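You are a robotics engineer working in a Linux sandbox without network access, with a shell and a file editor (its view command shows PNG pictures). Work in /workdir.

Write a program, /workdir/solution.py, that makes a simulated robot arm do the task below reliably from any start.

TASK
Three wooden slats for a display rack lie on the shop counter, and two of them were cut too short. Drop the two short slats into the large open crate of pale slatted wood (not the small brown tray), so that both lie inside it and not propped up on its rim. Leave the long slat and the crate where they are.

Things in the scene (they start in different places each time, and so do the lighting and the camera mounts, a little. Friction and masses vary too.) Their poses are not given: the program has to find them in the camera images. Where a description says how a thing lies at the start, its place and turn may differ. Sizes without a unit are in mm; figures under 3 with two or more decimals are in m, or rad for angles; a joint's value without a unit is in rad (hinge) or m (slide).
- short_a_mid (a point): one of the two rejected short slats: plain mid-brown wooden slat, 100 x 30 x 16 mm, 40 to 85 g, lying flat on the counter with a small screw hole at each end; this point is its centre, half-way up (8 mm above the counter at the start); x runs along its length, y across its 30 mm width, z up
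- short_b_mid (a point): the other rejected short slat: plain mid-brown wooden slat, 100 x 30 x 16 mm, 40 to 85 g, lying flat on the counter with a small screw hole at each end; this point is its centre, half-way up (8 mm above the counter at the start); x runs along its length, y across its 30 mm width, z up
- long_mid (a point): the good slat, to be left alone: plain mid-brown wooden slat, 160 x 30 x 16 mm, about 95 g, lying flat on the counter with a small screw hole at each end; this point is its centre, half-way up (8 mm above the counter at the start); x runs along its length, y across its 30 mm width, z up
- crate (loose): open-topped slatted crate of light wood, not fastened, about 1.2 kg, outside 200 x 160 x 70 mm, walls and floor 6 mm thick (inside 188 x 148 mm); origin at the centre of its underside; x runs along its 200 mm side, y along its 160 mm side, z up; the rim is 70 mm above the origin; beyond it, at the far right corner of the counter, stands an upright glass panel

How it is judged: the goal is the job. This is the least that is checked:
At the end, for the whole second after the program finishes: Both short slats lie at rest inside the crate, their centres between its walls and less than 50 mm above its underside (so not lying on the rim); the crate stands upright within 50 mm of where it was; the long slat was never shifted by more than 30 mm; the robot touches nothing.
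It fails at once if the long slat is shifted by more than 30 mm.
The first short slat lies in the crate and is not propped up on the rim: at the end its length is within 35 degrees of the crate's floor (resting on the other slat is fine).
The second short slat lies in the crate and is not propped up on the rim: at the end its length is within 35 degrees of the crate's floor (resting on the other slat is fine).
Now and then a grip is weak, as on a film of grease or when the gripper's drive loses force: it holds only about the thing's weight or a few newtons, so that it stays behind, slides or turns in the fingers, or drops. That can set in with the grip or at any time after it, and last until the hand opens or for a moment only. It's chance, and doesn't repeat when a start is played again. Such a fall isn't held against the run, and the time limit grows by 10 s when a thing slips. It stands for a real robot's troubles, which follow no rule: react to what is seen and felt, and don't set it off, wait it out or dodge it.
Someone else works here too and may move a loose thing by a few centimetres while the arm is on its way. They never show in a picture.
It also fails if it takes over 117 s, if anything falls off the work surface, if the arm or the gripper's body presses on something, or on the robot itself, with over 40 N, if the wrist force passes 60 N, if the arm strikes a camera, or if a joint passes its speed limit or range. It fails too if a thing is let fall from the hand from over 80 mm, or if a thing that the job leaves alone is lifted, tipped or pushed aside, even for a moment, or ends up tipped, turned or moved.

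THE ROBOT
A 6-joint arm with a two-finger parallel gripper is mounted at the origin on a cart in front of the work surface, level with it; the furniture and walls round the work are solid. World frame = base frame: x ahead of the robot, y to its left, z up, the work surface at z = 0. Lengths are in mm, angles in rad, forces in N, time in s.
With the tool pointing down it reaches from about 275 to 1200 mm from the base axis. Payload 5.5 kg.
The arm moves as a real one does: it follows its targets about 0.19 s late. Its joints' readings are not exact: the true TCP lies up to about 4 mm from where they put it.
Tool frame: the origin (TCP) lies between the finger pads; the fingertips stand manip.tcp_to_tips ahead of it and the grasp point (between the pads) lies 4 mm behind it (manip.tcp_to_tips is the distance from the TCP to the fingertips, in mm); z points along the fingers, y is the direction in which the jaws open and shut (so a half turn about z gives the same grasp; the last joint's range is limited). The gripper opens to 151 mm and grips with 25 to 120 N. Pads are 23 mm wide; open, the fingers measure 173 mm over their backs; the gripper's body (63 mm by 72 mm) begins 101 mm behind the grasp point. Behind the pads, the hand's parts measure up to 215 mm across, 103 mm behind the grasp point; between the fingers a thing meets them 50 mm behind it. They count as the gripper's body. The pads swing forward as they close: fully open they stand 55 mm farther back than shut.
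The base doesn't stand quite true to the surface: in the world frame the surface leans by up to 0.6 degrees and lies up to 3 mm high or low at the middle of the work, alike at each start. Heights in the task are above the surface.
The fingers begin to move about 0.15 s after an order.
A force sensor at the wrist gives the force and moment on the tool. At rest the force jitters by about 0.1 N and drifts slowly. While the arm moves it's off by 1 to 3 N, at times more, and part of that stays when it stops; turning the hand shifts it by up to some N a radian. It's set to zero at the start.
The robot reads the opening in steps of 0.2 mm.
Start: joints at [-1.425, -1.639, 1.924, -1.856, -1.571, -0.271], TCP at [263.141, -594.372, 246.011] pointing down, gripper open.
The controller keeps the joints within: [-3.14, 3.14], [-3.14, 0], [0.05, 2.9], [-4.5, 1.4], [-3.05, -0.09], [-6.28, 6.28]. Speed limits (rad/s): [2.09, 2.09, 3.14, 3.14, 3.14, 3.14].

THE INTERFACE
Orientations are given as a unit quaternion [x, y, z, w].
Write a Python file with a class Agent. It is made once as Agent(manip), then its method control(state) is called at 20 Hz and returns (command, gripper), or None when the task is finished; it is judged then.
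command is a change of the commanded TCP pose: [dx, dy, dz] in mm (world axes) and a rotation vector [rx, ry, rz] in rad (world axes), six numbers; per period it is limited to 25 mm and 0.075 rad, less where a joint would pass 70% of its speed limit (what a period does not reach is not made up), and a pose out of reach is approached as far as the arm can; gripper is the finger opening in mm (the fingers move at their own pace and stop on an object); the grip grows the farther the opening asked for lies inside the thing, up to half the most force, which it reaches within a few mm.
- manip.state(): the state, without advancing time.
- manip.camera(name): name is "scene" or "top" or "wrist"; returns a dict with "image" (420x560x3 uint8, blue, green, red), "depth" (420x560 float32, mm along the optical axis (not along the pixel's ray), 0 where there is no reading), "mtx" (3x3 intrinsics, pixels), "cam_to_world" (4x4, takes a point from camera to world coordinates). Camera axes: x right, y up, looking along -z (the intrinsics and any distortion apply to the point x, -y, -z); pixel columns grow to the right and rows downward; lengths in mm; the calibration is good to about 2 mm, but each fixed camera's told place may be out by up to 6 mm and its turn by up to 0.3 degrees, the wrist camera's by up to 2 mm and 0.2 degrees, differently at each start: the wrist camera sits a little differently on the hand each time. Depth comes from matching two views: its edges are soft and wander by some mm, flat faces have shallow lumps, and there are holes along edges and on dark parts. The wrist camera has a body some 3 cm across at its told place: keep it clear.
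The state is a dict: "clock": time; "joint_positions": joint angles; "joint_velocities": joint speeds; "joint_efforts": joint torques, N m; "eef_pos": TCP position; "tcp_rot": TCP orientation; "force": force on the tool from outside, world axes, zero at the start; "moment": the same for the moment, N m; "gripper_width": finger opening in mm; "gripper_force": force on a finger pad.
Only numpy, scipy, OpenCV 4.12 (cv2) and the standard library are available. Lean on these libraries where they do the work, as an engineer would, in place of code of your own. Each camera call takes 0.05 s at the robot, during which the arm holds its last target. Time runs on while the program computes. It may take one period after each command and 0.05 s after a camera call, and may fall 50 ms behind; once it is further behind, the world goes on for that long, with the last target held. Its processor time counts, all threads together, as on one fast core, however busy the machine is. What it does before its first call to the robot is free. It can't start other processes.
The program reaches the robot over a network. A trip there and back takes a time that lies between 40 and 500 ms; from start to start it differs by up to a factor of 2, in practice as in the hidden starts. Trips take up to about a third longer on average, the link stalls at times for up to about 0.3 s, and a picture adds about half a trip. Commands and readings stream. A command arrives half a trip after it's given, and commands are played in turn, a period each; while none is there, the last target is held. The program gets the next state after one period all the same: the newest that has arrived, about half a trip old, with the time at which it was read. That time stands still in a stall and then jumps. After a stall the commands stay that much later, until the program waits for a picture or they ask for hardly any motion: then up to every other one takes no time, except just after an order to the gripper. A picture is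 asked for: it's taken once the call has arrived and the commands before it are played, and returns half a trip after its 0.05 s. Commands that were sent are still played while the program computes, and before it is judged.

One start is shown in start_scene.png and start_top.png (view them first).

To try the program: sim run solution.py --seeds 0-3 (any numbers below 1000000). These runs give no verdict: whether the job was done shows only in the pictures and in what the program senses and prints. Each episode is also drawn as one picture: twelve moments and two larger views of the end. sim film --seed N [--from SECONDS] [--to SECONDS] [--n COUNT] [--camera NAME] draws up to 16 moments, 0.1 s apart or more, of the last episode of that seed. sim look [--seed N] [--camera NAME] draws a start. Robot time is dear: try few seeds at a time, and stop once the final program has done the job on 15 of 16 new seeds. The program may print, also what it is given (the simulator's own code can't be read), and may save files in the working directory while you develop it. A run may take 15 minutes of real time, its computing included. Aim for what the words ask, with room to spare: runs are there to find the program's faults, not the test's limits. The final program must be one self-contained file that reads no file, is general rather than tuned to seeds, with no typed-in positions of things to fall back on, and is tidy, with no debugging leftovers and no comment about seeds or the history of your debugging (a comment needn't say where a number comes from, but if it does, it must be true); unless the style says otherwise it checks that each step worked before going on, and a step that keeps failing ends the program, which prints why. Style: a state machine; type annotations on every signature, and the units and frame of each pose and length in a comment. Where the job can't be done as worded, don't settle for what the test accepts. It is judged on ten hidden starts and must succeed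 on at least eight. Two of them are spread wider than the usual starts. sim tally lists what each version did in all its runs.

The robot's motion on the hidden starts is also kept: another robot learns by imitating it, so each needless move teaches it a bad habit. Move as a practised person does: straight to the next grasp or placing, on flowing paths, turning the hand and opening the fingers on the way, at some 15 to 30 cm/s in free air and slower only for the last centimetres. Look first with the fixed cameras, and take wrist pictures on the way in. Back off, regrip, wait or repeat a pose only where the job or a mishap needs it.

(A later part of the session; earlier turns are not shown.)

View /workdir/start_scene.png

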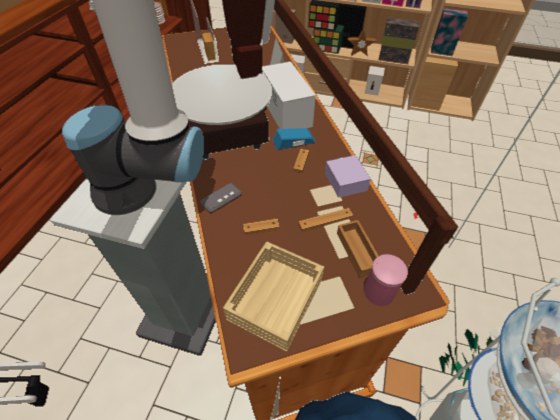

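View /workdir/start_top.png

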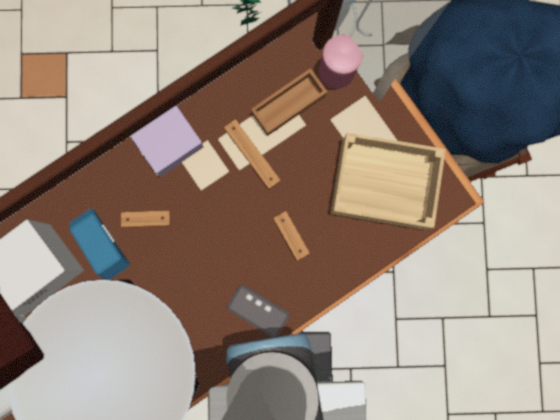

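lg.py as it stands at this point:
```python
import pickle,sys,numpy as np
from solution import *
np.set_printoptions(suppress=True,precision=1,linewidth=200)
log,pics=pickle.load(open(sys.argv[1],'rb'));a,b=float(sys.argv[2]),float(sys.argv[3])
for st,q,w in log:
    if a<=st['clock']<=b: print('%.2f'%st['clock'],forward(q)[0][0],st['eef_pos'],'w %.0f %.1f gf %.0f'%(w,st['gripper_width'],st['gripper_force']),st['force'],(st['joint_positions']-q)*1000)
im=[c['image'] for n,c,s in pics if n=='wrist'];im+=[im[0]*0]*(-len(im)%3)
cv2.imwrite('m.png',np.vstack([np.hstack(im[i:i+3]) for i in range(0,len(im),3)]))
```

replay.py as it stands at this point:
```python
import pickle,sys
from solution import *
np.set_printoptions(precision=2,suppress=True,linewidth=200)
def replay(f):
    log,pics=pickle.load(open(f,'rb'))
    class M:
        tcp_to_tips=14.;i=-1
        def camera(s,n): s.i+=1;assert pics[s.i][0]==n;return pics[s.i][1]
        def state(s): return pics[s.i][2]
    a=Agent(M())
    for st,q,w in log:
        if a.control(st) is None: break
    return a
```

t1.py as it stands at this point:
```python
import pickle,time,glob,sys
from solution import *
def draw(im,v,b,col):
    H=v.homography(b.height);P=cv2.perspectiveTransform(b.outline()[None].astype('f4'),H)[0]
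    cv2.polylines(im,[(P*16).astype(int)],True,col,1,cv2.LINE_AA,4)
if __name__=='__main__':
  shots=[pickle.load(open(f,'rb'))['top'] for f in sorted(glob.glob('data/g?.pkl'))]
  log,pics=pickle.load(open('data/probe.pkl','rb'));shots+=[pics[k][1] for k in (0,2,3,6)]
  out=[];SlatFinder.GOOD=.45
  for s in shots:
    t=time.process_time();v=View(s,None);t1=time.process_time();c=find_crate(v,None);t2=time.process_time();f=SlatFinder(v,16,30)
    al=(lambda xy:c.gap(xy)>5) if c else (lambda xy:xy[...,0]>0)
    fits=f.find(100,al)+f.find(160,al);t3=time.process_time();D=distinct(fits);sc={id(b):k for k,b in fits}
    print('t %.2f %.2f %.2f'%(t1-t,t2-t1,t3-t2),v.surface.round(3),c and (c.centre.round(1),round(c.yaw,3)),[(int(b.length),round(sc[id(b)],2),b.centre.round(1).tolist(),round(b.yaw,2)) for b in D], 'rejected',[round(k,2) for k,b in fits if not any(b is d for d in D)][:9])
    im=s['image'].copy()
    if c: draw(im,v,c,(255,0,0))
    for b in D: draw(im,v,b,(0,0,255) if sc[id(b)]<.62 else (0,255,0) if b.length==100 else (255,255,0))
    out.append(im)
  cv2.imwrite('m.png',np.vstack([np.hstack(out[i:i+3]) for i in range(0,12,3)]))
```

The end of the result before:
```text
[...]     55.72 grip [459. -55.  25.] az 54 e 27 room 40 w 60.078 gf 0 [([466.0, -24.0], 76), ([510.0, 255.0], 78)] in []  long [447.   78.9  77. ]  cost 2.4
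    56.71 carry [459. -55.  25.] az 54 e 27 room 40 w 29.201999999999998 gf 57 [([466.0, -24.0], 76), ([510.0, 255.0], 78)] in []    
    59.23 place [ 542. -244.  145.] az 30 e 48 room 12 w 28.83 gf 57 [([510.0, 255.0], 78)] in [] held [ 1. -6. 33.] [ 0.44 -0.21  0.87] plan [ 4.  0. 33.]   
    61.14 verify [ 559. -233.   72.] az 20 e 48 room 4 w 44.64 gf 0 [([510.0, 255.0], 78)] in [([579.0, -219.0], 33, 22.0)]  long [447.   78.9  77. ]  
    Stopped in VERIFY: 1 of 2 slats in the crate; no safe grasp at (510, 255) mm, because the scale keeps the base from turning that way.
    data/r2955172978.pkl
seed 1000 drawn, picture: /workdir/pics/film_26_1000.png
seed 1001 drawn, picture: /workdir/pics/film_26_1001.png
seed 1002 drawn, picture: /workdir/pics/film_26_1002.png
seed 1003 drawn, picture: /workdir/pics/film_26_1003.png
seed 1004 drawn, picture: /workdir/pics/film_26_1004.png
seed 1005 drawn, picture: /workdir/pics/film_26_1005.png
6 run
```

```bash
cd /workdir; python3 lg.py data/r2955172978.pkl 10 13.6 | cut -c1-100 | awk 'NR%3==0'; echo; python3 lg.py data/r2955172978.pkl 22.8 24.4 | cut -c1-100 ; python3 lg.py data/r2919685347.pkl 0 0; sim film --seed 1000 --from 5.2 --to 7.45 --n 9 --camera top; sim film --seed 1001 --from 9.2 --to 10.8 --n 9 --camera top
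```

View /workdir/pics/film_26_1000.png

```text
10.11 [518.  -50.5  38.2] [517.8 -50.   39.3] w 0 -0.0 gf 1 [-2.2 -1.4  0.7] [-2.4 -4.3 -0.3  7.9 -1
10.19 [518.  -50.5  38. ] [517.8 -50.   39.1] w 0 -0.0 gf 1 [-2.  -1.6  0.5] [-2.4 -4.3 -0.3  7.9 -1
10.42 [518.  -50.5  37.5] [517.8 -50.   38.6] w 0 -0.0 gf 1 [-1.9 -1.6  0.7] [-2.4 -4.3 -0.3  7.9 -1
10.53 [518.  -50.5  37.4] [517.8 -50.   38.5] w 0 -0.0 gf 1 [-2.  -1.6  0.6] [-2.4 -4.3 -0.3  7.9 -1
10.68 [518.  -50.5  37.2] [517.8 -50.   38.3] w 0 -0.0 gf 1 [-2.  -1.5  0.7] [-2.4 -4.3 -0.3  7.9 -1
10.86 [518.  -50.5  37. ] [517.8 -50.   38.1] w 0 -0.0 gf 1 [-2.1 -1.5  0.7] [-2.4 -4.3 -0.3  7.9 -1
11.01 [518.  -50.5  36.8] [517.8 -50.   37.9] w 0 -0.0 gf 1 [-2.4 -1.4  1.2] [-2.4 -4.2 -0.3  7.8 -1
11.11 [518.  -50.5  36.6] [517.8 -50.1  37.7] w 0 -0.0 gf 2 [-2.7 -1.3  2.5] [-2.4 -4.1 -0.3  7.7 -1
11.32 [515.  -52.3  37.3] [517.9 -50.1  37.5] w 0 -0.0 gf 2 [-3.  -0.9  4.3] [ 10.5   8.3   2.1 -23.
11.39 [509.7 -55.3  37.2] [517.9 -50.1  37.4] w 0 -0.0 gf 2 [-3.2 -0.6  5.2] [ 32.5  21.1   4.8 -67.
11.55 [504.1 -58.5  37.2] [517.9 -50.1  37.3] w 0 -0.0 gf 2 [-3.5 -0.   7.1] [  55.9   33.7    7.9 -
11.76 [498.1 -62.   37.1] [518.  -50.2  37.1] w 0 -0.0 gf 2 [-4.   0.8 10.9] [  81.    46.1   11.3 -
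11.91 [491.6 -65.8  37. ] [517.4 -50.4  37.2] w 0 -0.0 gf 0 [1.6 0.2 3.4] [ 105.7   54.    14.4 -192
12.07 [484.5 -69.9  36.9] [514.1 -52.4  37.3] w 0 -0.0 gf 0 [ 2.1 -0.8  3.4] [ 121.1   54.1   16.2 -
12.20 [476.6 -74.4  36.9] [510.2 -54.8  37.3] w 0 -0.0 gf 0 [ 2.1 -0.7  3.6] [ 136.8   53.    18.3 -
12.34 [467.8 -79.5  36.8] [505.1 -57.5  37.1] w 0 0.0 gf 0 [ 0.6 -2.6 -2.7] [ 151.5   49.5   20.4 -2
12.50 [458.8 -84.7  36.6] [498.9 -61.1  37. ] w 0 0.0 gf 0 [ 0.7 -2.9 -2.7] [ 161.5   42.6   22.  -2
12.65 [449.7 -89.9  36.5] [492.5 -64.8  36.9] w 0 0.0 gf 0 [ 0.8 -3.1 -2.1] [ 169.8   35.    23.5 -2
12.82 [440.7 -95.1  36.4] [484.7 -69.4  36.8] w 0 0.0 gf 0 [ 0.6 -2.7 -2.1] [ 171.6   25.5   24.3 -1
12.94 [ 431.7 -100.4   36.3] [478.2 -73.2  36.7] w 0 0.0 gf 0 [ 0.5 -2.6 -2.1] [ 178.4   17.7   26. 
13.12 [ 422.6 -105.6   36.2] [468.2 -78.9  36.6] w 0 0.0 gf 0 [ 0.1 -2.5 -2.4] [ 170.7    7.4   26.1
13.27 [ 414.7 -110.1   36.1] [459.6 -83.9  36.5] w 0 0.0 gf 0 [ 0.7 -2.9 -2.1] [ 163.9   -0.5   26.3
13.40 [ 413.9 -110.4   36.3] [451.7 -88.4  36.4] w 70 0.0 gf 0 [ 0.4 -2.7 -2.5] [ 132.9   -4.1   24.
13.55 [ 410.8 -109.4   39. ] [442.7 -93.6  36.3] w 70 0.0 gf 0 [ 0.5 -2.5 -2.6] [ 61.7 -15.8  47.1 -

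22.80 [517.2 -53.2  41.1] [456.6 -86.9  79.6] w 0 0.4 gf 0 [-0.9 -3.1 -2.6] [-319.  -142.9  -25.4  4
22.85 [517.2 -53.1  40.5] [460.5 -85.4  75.9] w 0 0.0 gf 0 [-0.5 -2.2 -2.8] [-295.1 -140.   -24.9  4
22.93 [517.2 -53.1  40.5] [467.9 -82.4  69.9] w 0 0.0 gf 0 [-0.2 -2.8 -3.2] [-251.5 -129.4  -23.1  4
22.98 [517.2 -53.1  40.5] [473.8 -79.9  65.9] w 0 0.0 gf 0 [ 0.1 -3.1 -2.7] [-218.7 -120.6  -21.5  3
23.02 [517.2 -53.1  40.5] [479.  -77.4  62.8] w 0 0.0 gf 0 [ 0.  -2.7 -2.7] [-190.5 -112.3  -20.   3
23.07 [517.2 -53.1  40.5] [485.3 -74.2  59.5] w 0 0.0 gf 0 [ 0.3 -2.7 -2.5] [-157.6 -101.7  -18.1  2
23.11 [517.2 -53.1  40.5] [490.3 -71.4  57.2] w 0 0.0 gf 0 [ 0.6 -3.  -3. ] [-131.9  -92.4  -16.4  2
23.16 [517.2 -53.1  40.5] [495.9 -68.   54.8] w 0 0.0 gf 0 [ 0.8 -2.5 -2.6] [-104.1  -81.2  -14.3  2
23.23 [517.2 -53.1  40.5] [502.2 -63.9  52.2] w 0 0.0 gf 0 [ 0.9 -2.5 -2.5] [-73.1 -66.5 -11.6 152.9
23.27 [517.2 -53.1  40.5] [506.  -61.3  50.5] w 0 -0.0 gf 0 [ 1.1 -2.3 -2.6] [-54.8 -56.2  -9.8 122.
23.32 [517.2 -53.1  40.5] [508.5 -59.5  49.3] w 0 -0.0 gf 0 [ 1.  -2.6 -2.4] [-42.6 -48.3  -8.3 100.
23.37 [517.2 -53.1  40.5] [510.9 -57.6  47.9] w 0 0.0 gf 0 [ 1.2 -3.  -2.4] [-31.1 -39.6  -6.8  78.8
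23.42 [517.2 -53.1  40.5] [512.8 -56.2  46.6] w 0 -0.0 gf 1 [-1.8 -2.9 -1.2] [-22.4 -31.5  -5.4  60.
23.47 [517.2 -53.1  40.5] [514.2 -55.1  45.3] w 0 -0.0 gf 1 [-1.5 -2.4 -1.3] [-15.8 -23.7  -3.9  44.
23.49 [517.2 -53.1  40.5] [514.7 -54.7  44.6] w 0 -0.0 gf 1 [-1.1 -2.3 -1.4] [-13.2 -19.9  -3.3  37.
23.54 [517.2 -53.1  40.5] [515.5 -53.9  43.3] w 0 -0.0 gf 1 [-1.3 -2.1 -1.5] [ -9.3 -13.1  -2.   25.
23.61 [517.2 -53.1  40.5] [516.2 -53.3  42.1] w 0 -0.0 gf 1 [-1.8 -2.3 -0. ] [-6.1 -6.5 -0.8 14.4 -4
23.66 [516.8 -53.4  41.5] [516.6 -53.2  41.6] w 0 -0.0 gf 1 [-3.7 -1.8  9. ] [-2.9  1.7  0.6  1.2 -1
23.68 [515.4 -54.2  41.5] [516.8 -53.2  41.5] w 0 -0.0 gf 1 [-4.5 -1.3 12. ] [ 3.   4.8  1.4 -9.4  2
23.73 [513.4 -55.4  41.5] [517.  -53.2  41.3] w 0 -0.0 gf 2 [-5.4 -0.7 16.4] [ 12.    9.3   2.7 -25.
23.79 [511.2 -56.7  41.4] [517.2 -53.2  41.2] w 0 -0.0 gf 2 [-6.  -0.3 19.3] [ 21.4  13.4   3.9 -41.
23.84 [508.9 -58.   41.4] [517.2 -53.2  41.1] w 0 -0.0 gf 2 [-6.1  0.  20.4] [ 30.9  17.    5.1 -56.
23.90 [506.5 -59.3  41.5] [517.3 -53.2  41. ] w 0 -0.0 gf 2 [-6.4 -0.1 21.1] [ 40.4  20.3   6.3 -71.
23.95 [504.1 -60.8  41.4] [517.3 -53.2  41. ] w 0 -0.0 gf 2 [-6.5  0.  21.2] [ 50.4  23.2   7.6 -85.
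24.01 [501.5 -62.2  41.4] [517.3 -53.2  41. ] w 0 -0.0 gf 2 [-6.4 -0.  21.4] [ 60.6  26.1   8.8 -99.
24.06 [498.9 -63.7  41.4] [517.3 -53.2  41. ] w 0 -0.0 gf 2 [-6.6 -0.1 21.4] [  71.    28.7   10.1 -
24.12 [496.2 -65.3  41.4] [517.4 -53.2  41. ] w 0 -0.0 gf 2 [-6.8 -0.1 21.5] [  81.9   31.3   11.5 -
24.17 [493.3 -67.   41.4] [517.4 -53.2  41. ] w 0 -0.0 gf 2 [-6.7 -0.  21.5] [  93.2   33.7   12.9 -
24.22 [490.3 -68.7  41.4] [517.4 -53.2  40.9] w 0 -0.0 gf 2 [-6.7 -0.1 21.6] [ 104.8   35.9   14.3 -
24.27 [487.4 -70.4  41.4] [517.3 -53.2  41. ] w 0 -0.0 gf 2 [-3.5 -0.  18.4] [ 116.4   37.8   15.7 -
24.32 [484.4 -72.1  41.4] [517.1 -53.2  41.1] w 0 -0.0 gf 1 [ 1.5  0.2 10.4] [ 127.5   38.6   17.  -
24.37 [481.4 -73.8  41.4] [516.6 -53.2  41.2] w 0 -0.0 gf 0 [ 2.6 -0.7  6.1] [ 137.4   38.5   18.2 -
24.39 [478.4 -75.6  41.3] [516.2 -53.4  41.2] w 0 -0.0 gf 0 [ 2.4 -0.9  5.4] [ 147.4   38.9   19.5 -
0.00 [ 263.3 -594.7  246. ] [ 263.1 -594.4  246. ] w 151 150.8 gf 0 [0. 0. 0.] [0. 0. 0. 0. 0. 0.]
0.00 [ 263.3 -594.7  246. ] [ 263.1 -594.4  246. ] w 151 150.8 gf 0 [0. 0. 0.] [0. 0. 0. 0. 0. 0.]
picture: /workdir/pics/part_2_1000.png
picture: /workdir/pics/part_3_1001.png
```

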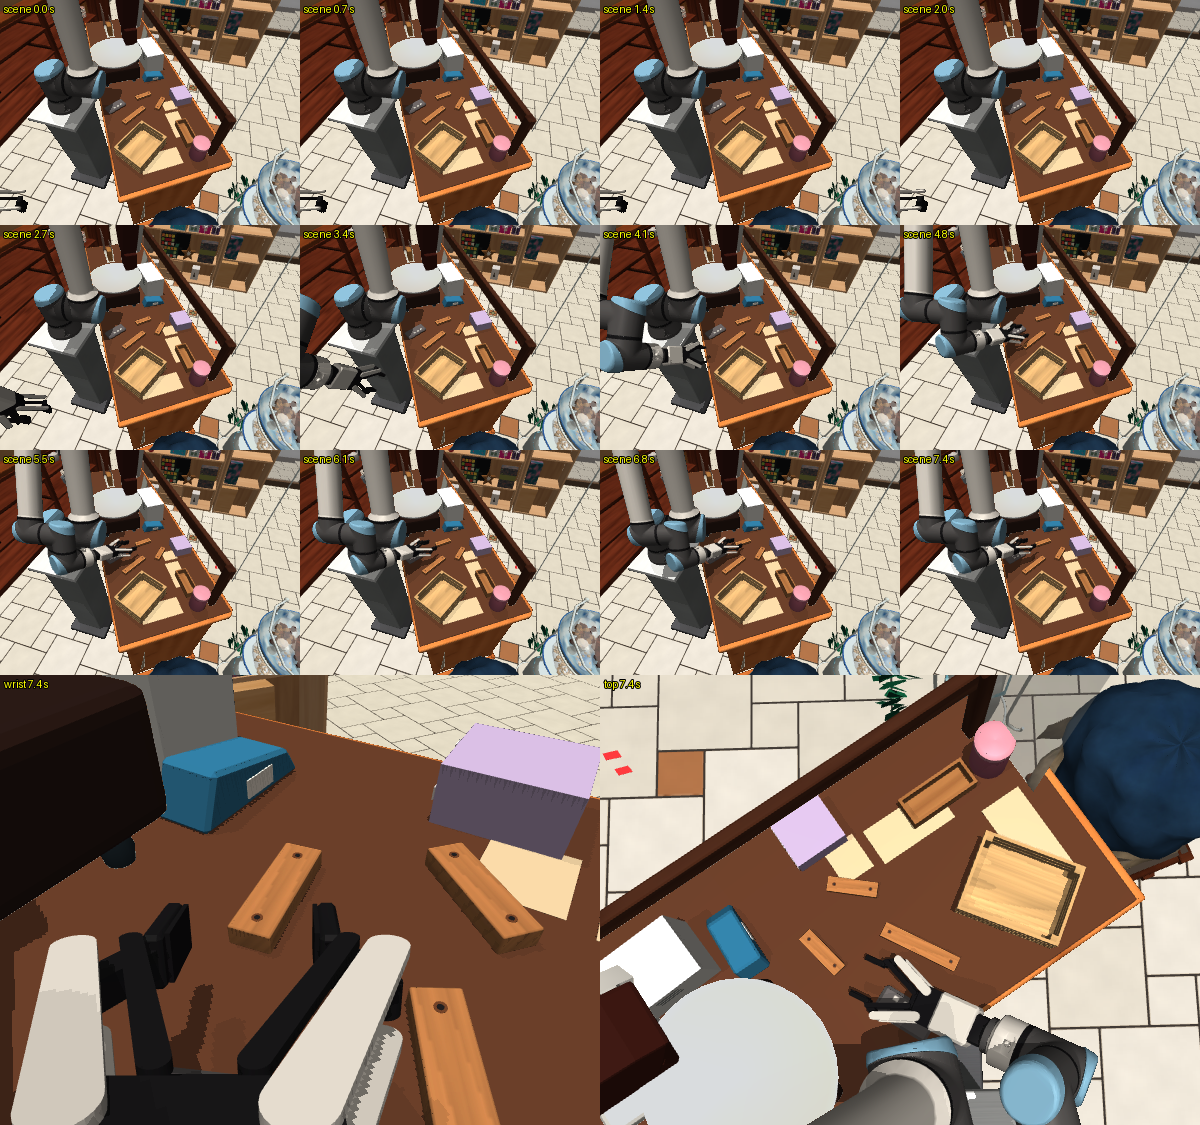

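```bash
cd /workdir; sim film --seed 1005 --from 22.8 --to 25.2 --n 6 --camera wrist;  sim film --seed 1005 --from 10 --to 13 --n 4 --camera top; python3 - <<'E'
import cv2,numpy as np,glob
a=[cv2.imread(f) for f in ['pics/part_3_1001.png']+sorted(glob.glob('pics/part_*_1005.png'))];print([i.shape for i in a])
cv2.imwrite('m2.png',np.vstack(a[1:]))
E
```

View /workdir/m2.png

View /workdir/pics/part_3_1001.png

```text
picture: /workdir/pics/part_4_1005.png
picture: /workdir/pics/part_5_1005.png
[(900, 1200, 3), (600, 1200, 3), (900, 1200, 3)]
```

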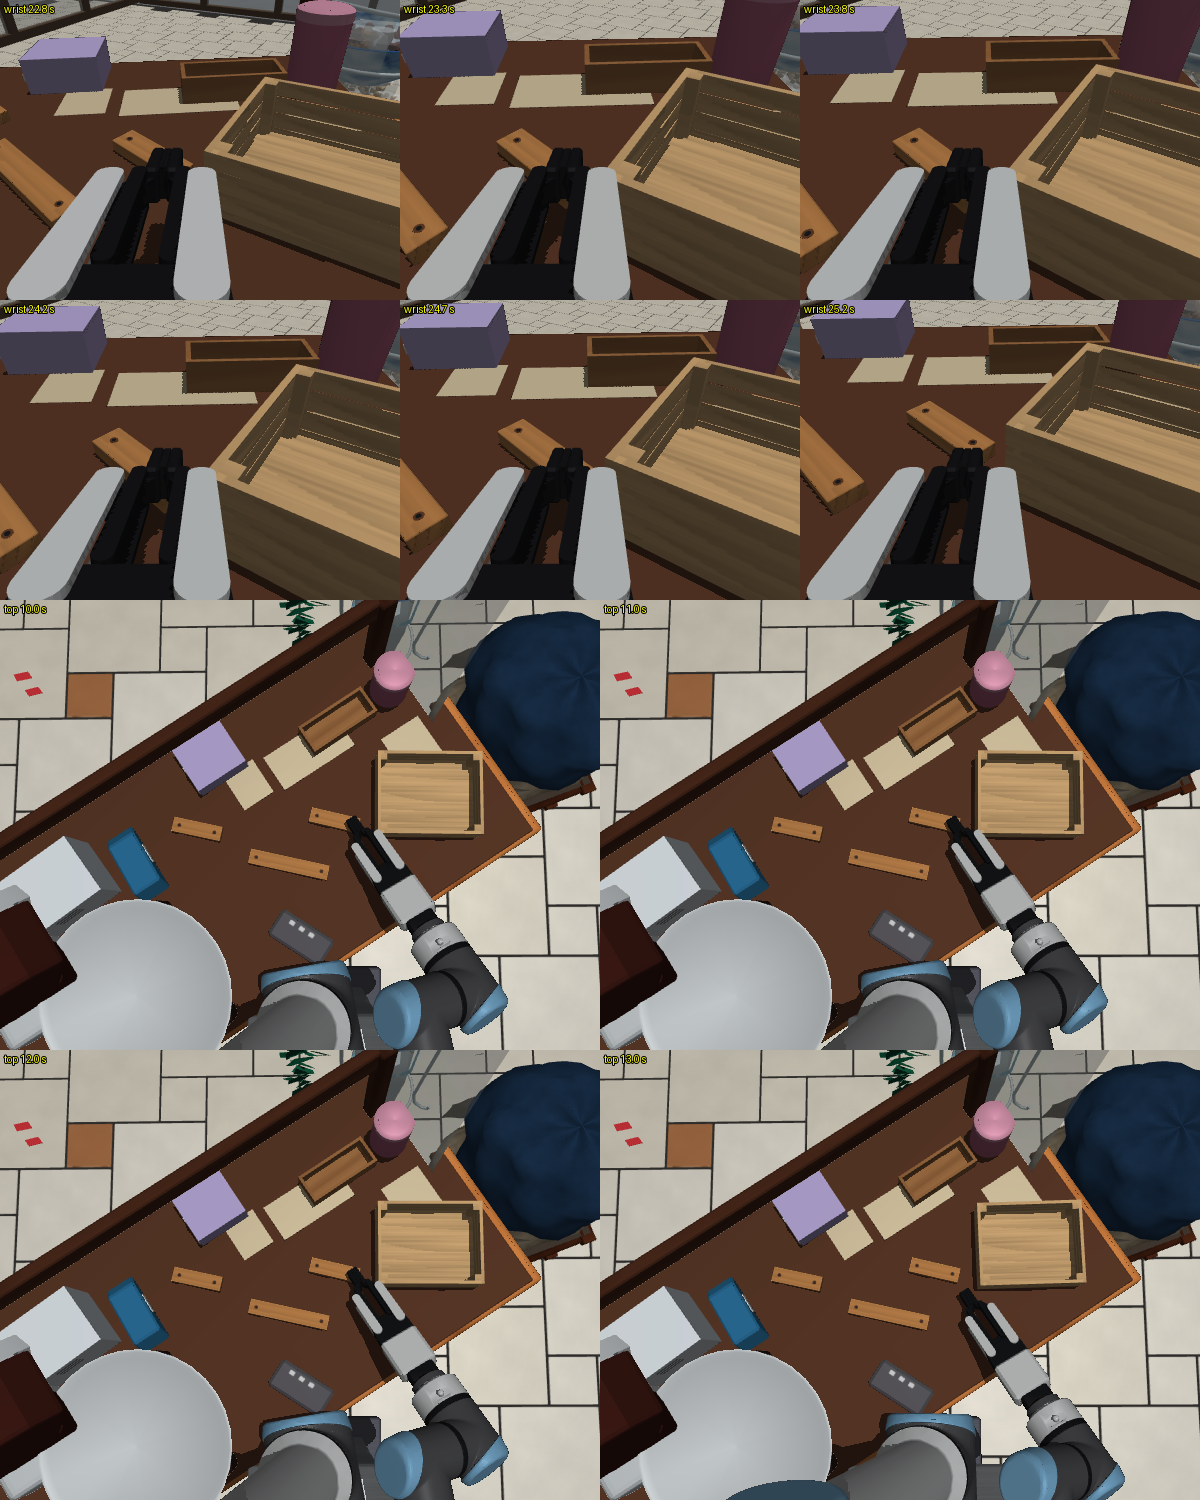

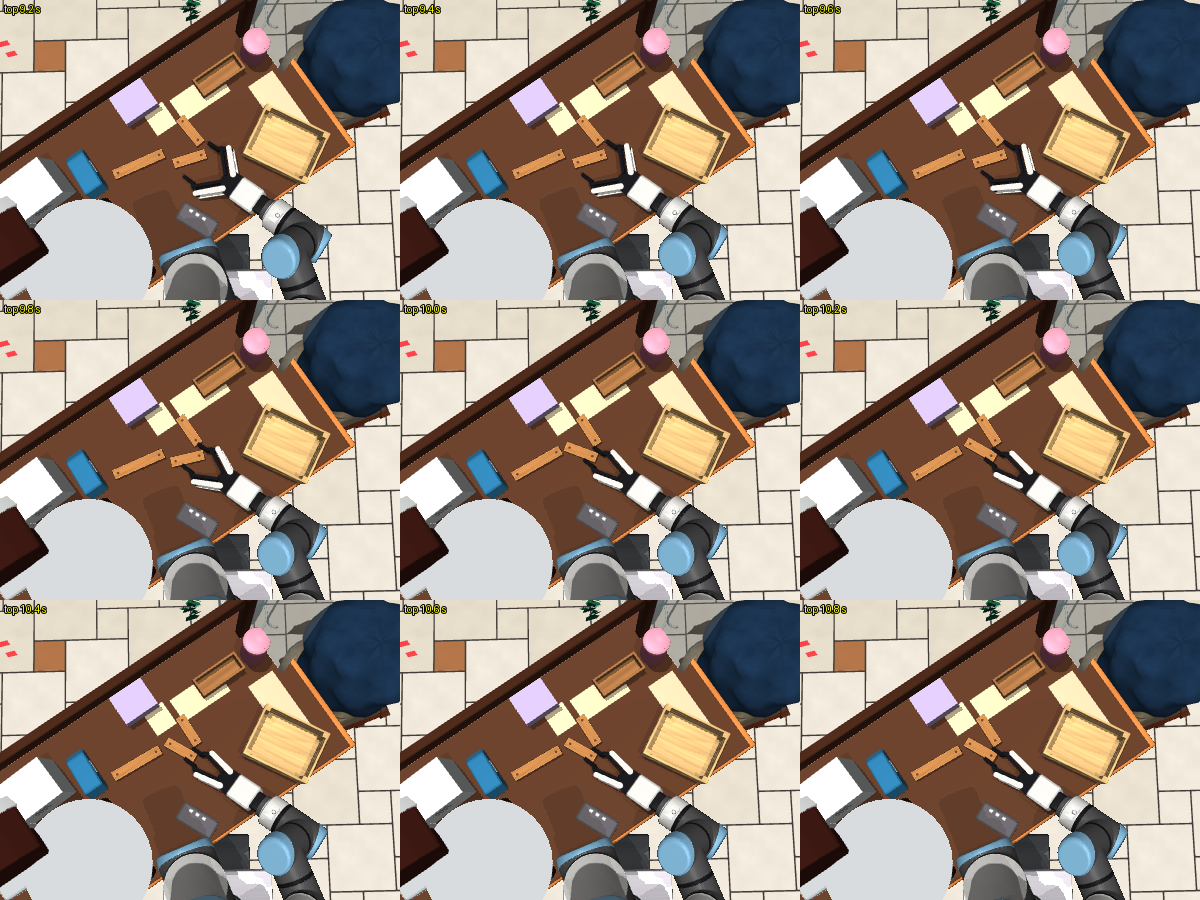

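```bash
cd /workdir; python3 - <<'E'
from replay import *
from t1 import draw
log,pics=pickle.load(open('data/r2955172978.pkl','rb'));c=None;ims=[]
for n,s,st in pics[:10]:
    if n=='scene': continue
    v=View(s,c);r=find_crate(v,c);print(n,round(st['clock'],1),r and (r.centre,round(r.yaw,3)),v.surface*[1000,1000,1],v.surface@[520,-50,1])
    c=r or c;im=s['image'].copy();draw(im,v,c,(255,0,0));ims.append(im)
    if 20<st['clock']<23 or 4<st['clock']<7:
        q=[q for x,q,w in log if x['clock']>(23.2 if st['clock']>20 else 9)][0];h=hand_points(0,14);P=to_world(h,*forward(q))[0];m=P[:,2]<80;g=c.gap(P[m,:2]);print('gap',g.min(),h[m][g.argmin()])
cv2.imwrite('m.png',np.vstack([np.hstack(ims[i:i+3]) for i in (0,3)]))
E
```

View /workdir/m.png

```text
top 0.6 (array([ 572.34, -201.57]), 1.561) [ -0.29 -10.96  -1.88] -1.4848790198156094
wrist 5.5 (array([ 576.89, -194.94]), 1.563) [ 8.27 -2.74  1.59] 6.024945692605108
gap 6.180153109883932 [-13.5   21.   -41.01]
wrist 15.2 (array([ 576.41, -195.79]), 1.6) [ 4.35 -1.    4.2 ] 6.506358352433632
wrist 17.6 (array([ 578.06, -192.97]), 1.583) [4.55 0.13 5.08] 7.445658515132398
top 18.4 (array([ 573.93, -203.52]), 1.604) [-0.25 -9.82 -2.4 ] -2.0409797870438093
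wrist 21.2 (array([ 577.49, -199.38]), 1.57) [ 6.31 -3.13  2.3 ] 5.738540394147259
gap 6.419552103308192 [-20.5   33.   -46.01]
wrist 27.6 (array([ 578.85, -197.8 ]), 1.56) [ 4.34 -1.22  4.27] 6.589406625564303
wrist 29.8 (array([ 579.59, -193.33]), 1.565) [ 4.48 -0.12  5.15] 7.487943185003708
top 30.7 (array([ 574.01, -204.18]), 1.568) [-0.43 -8.75 -2.23] -2.0148825261806294
```

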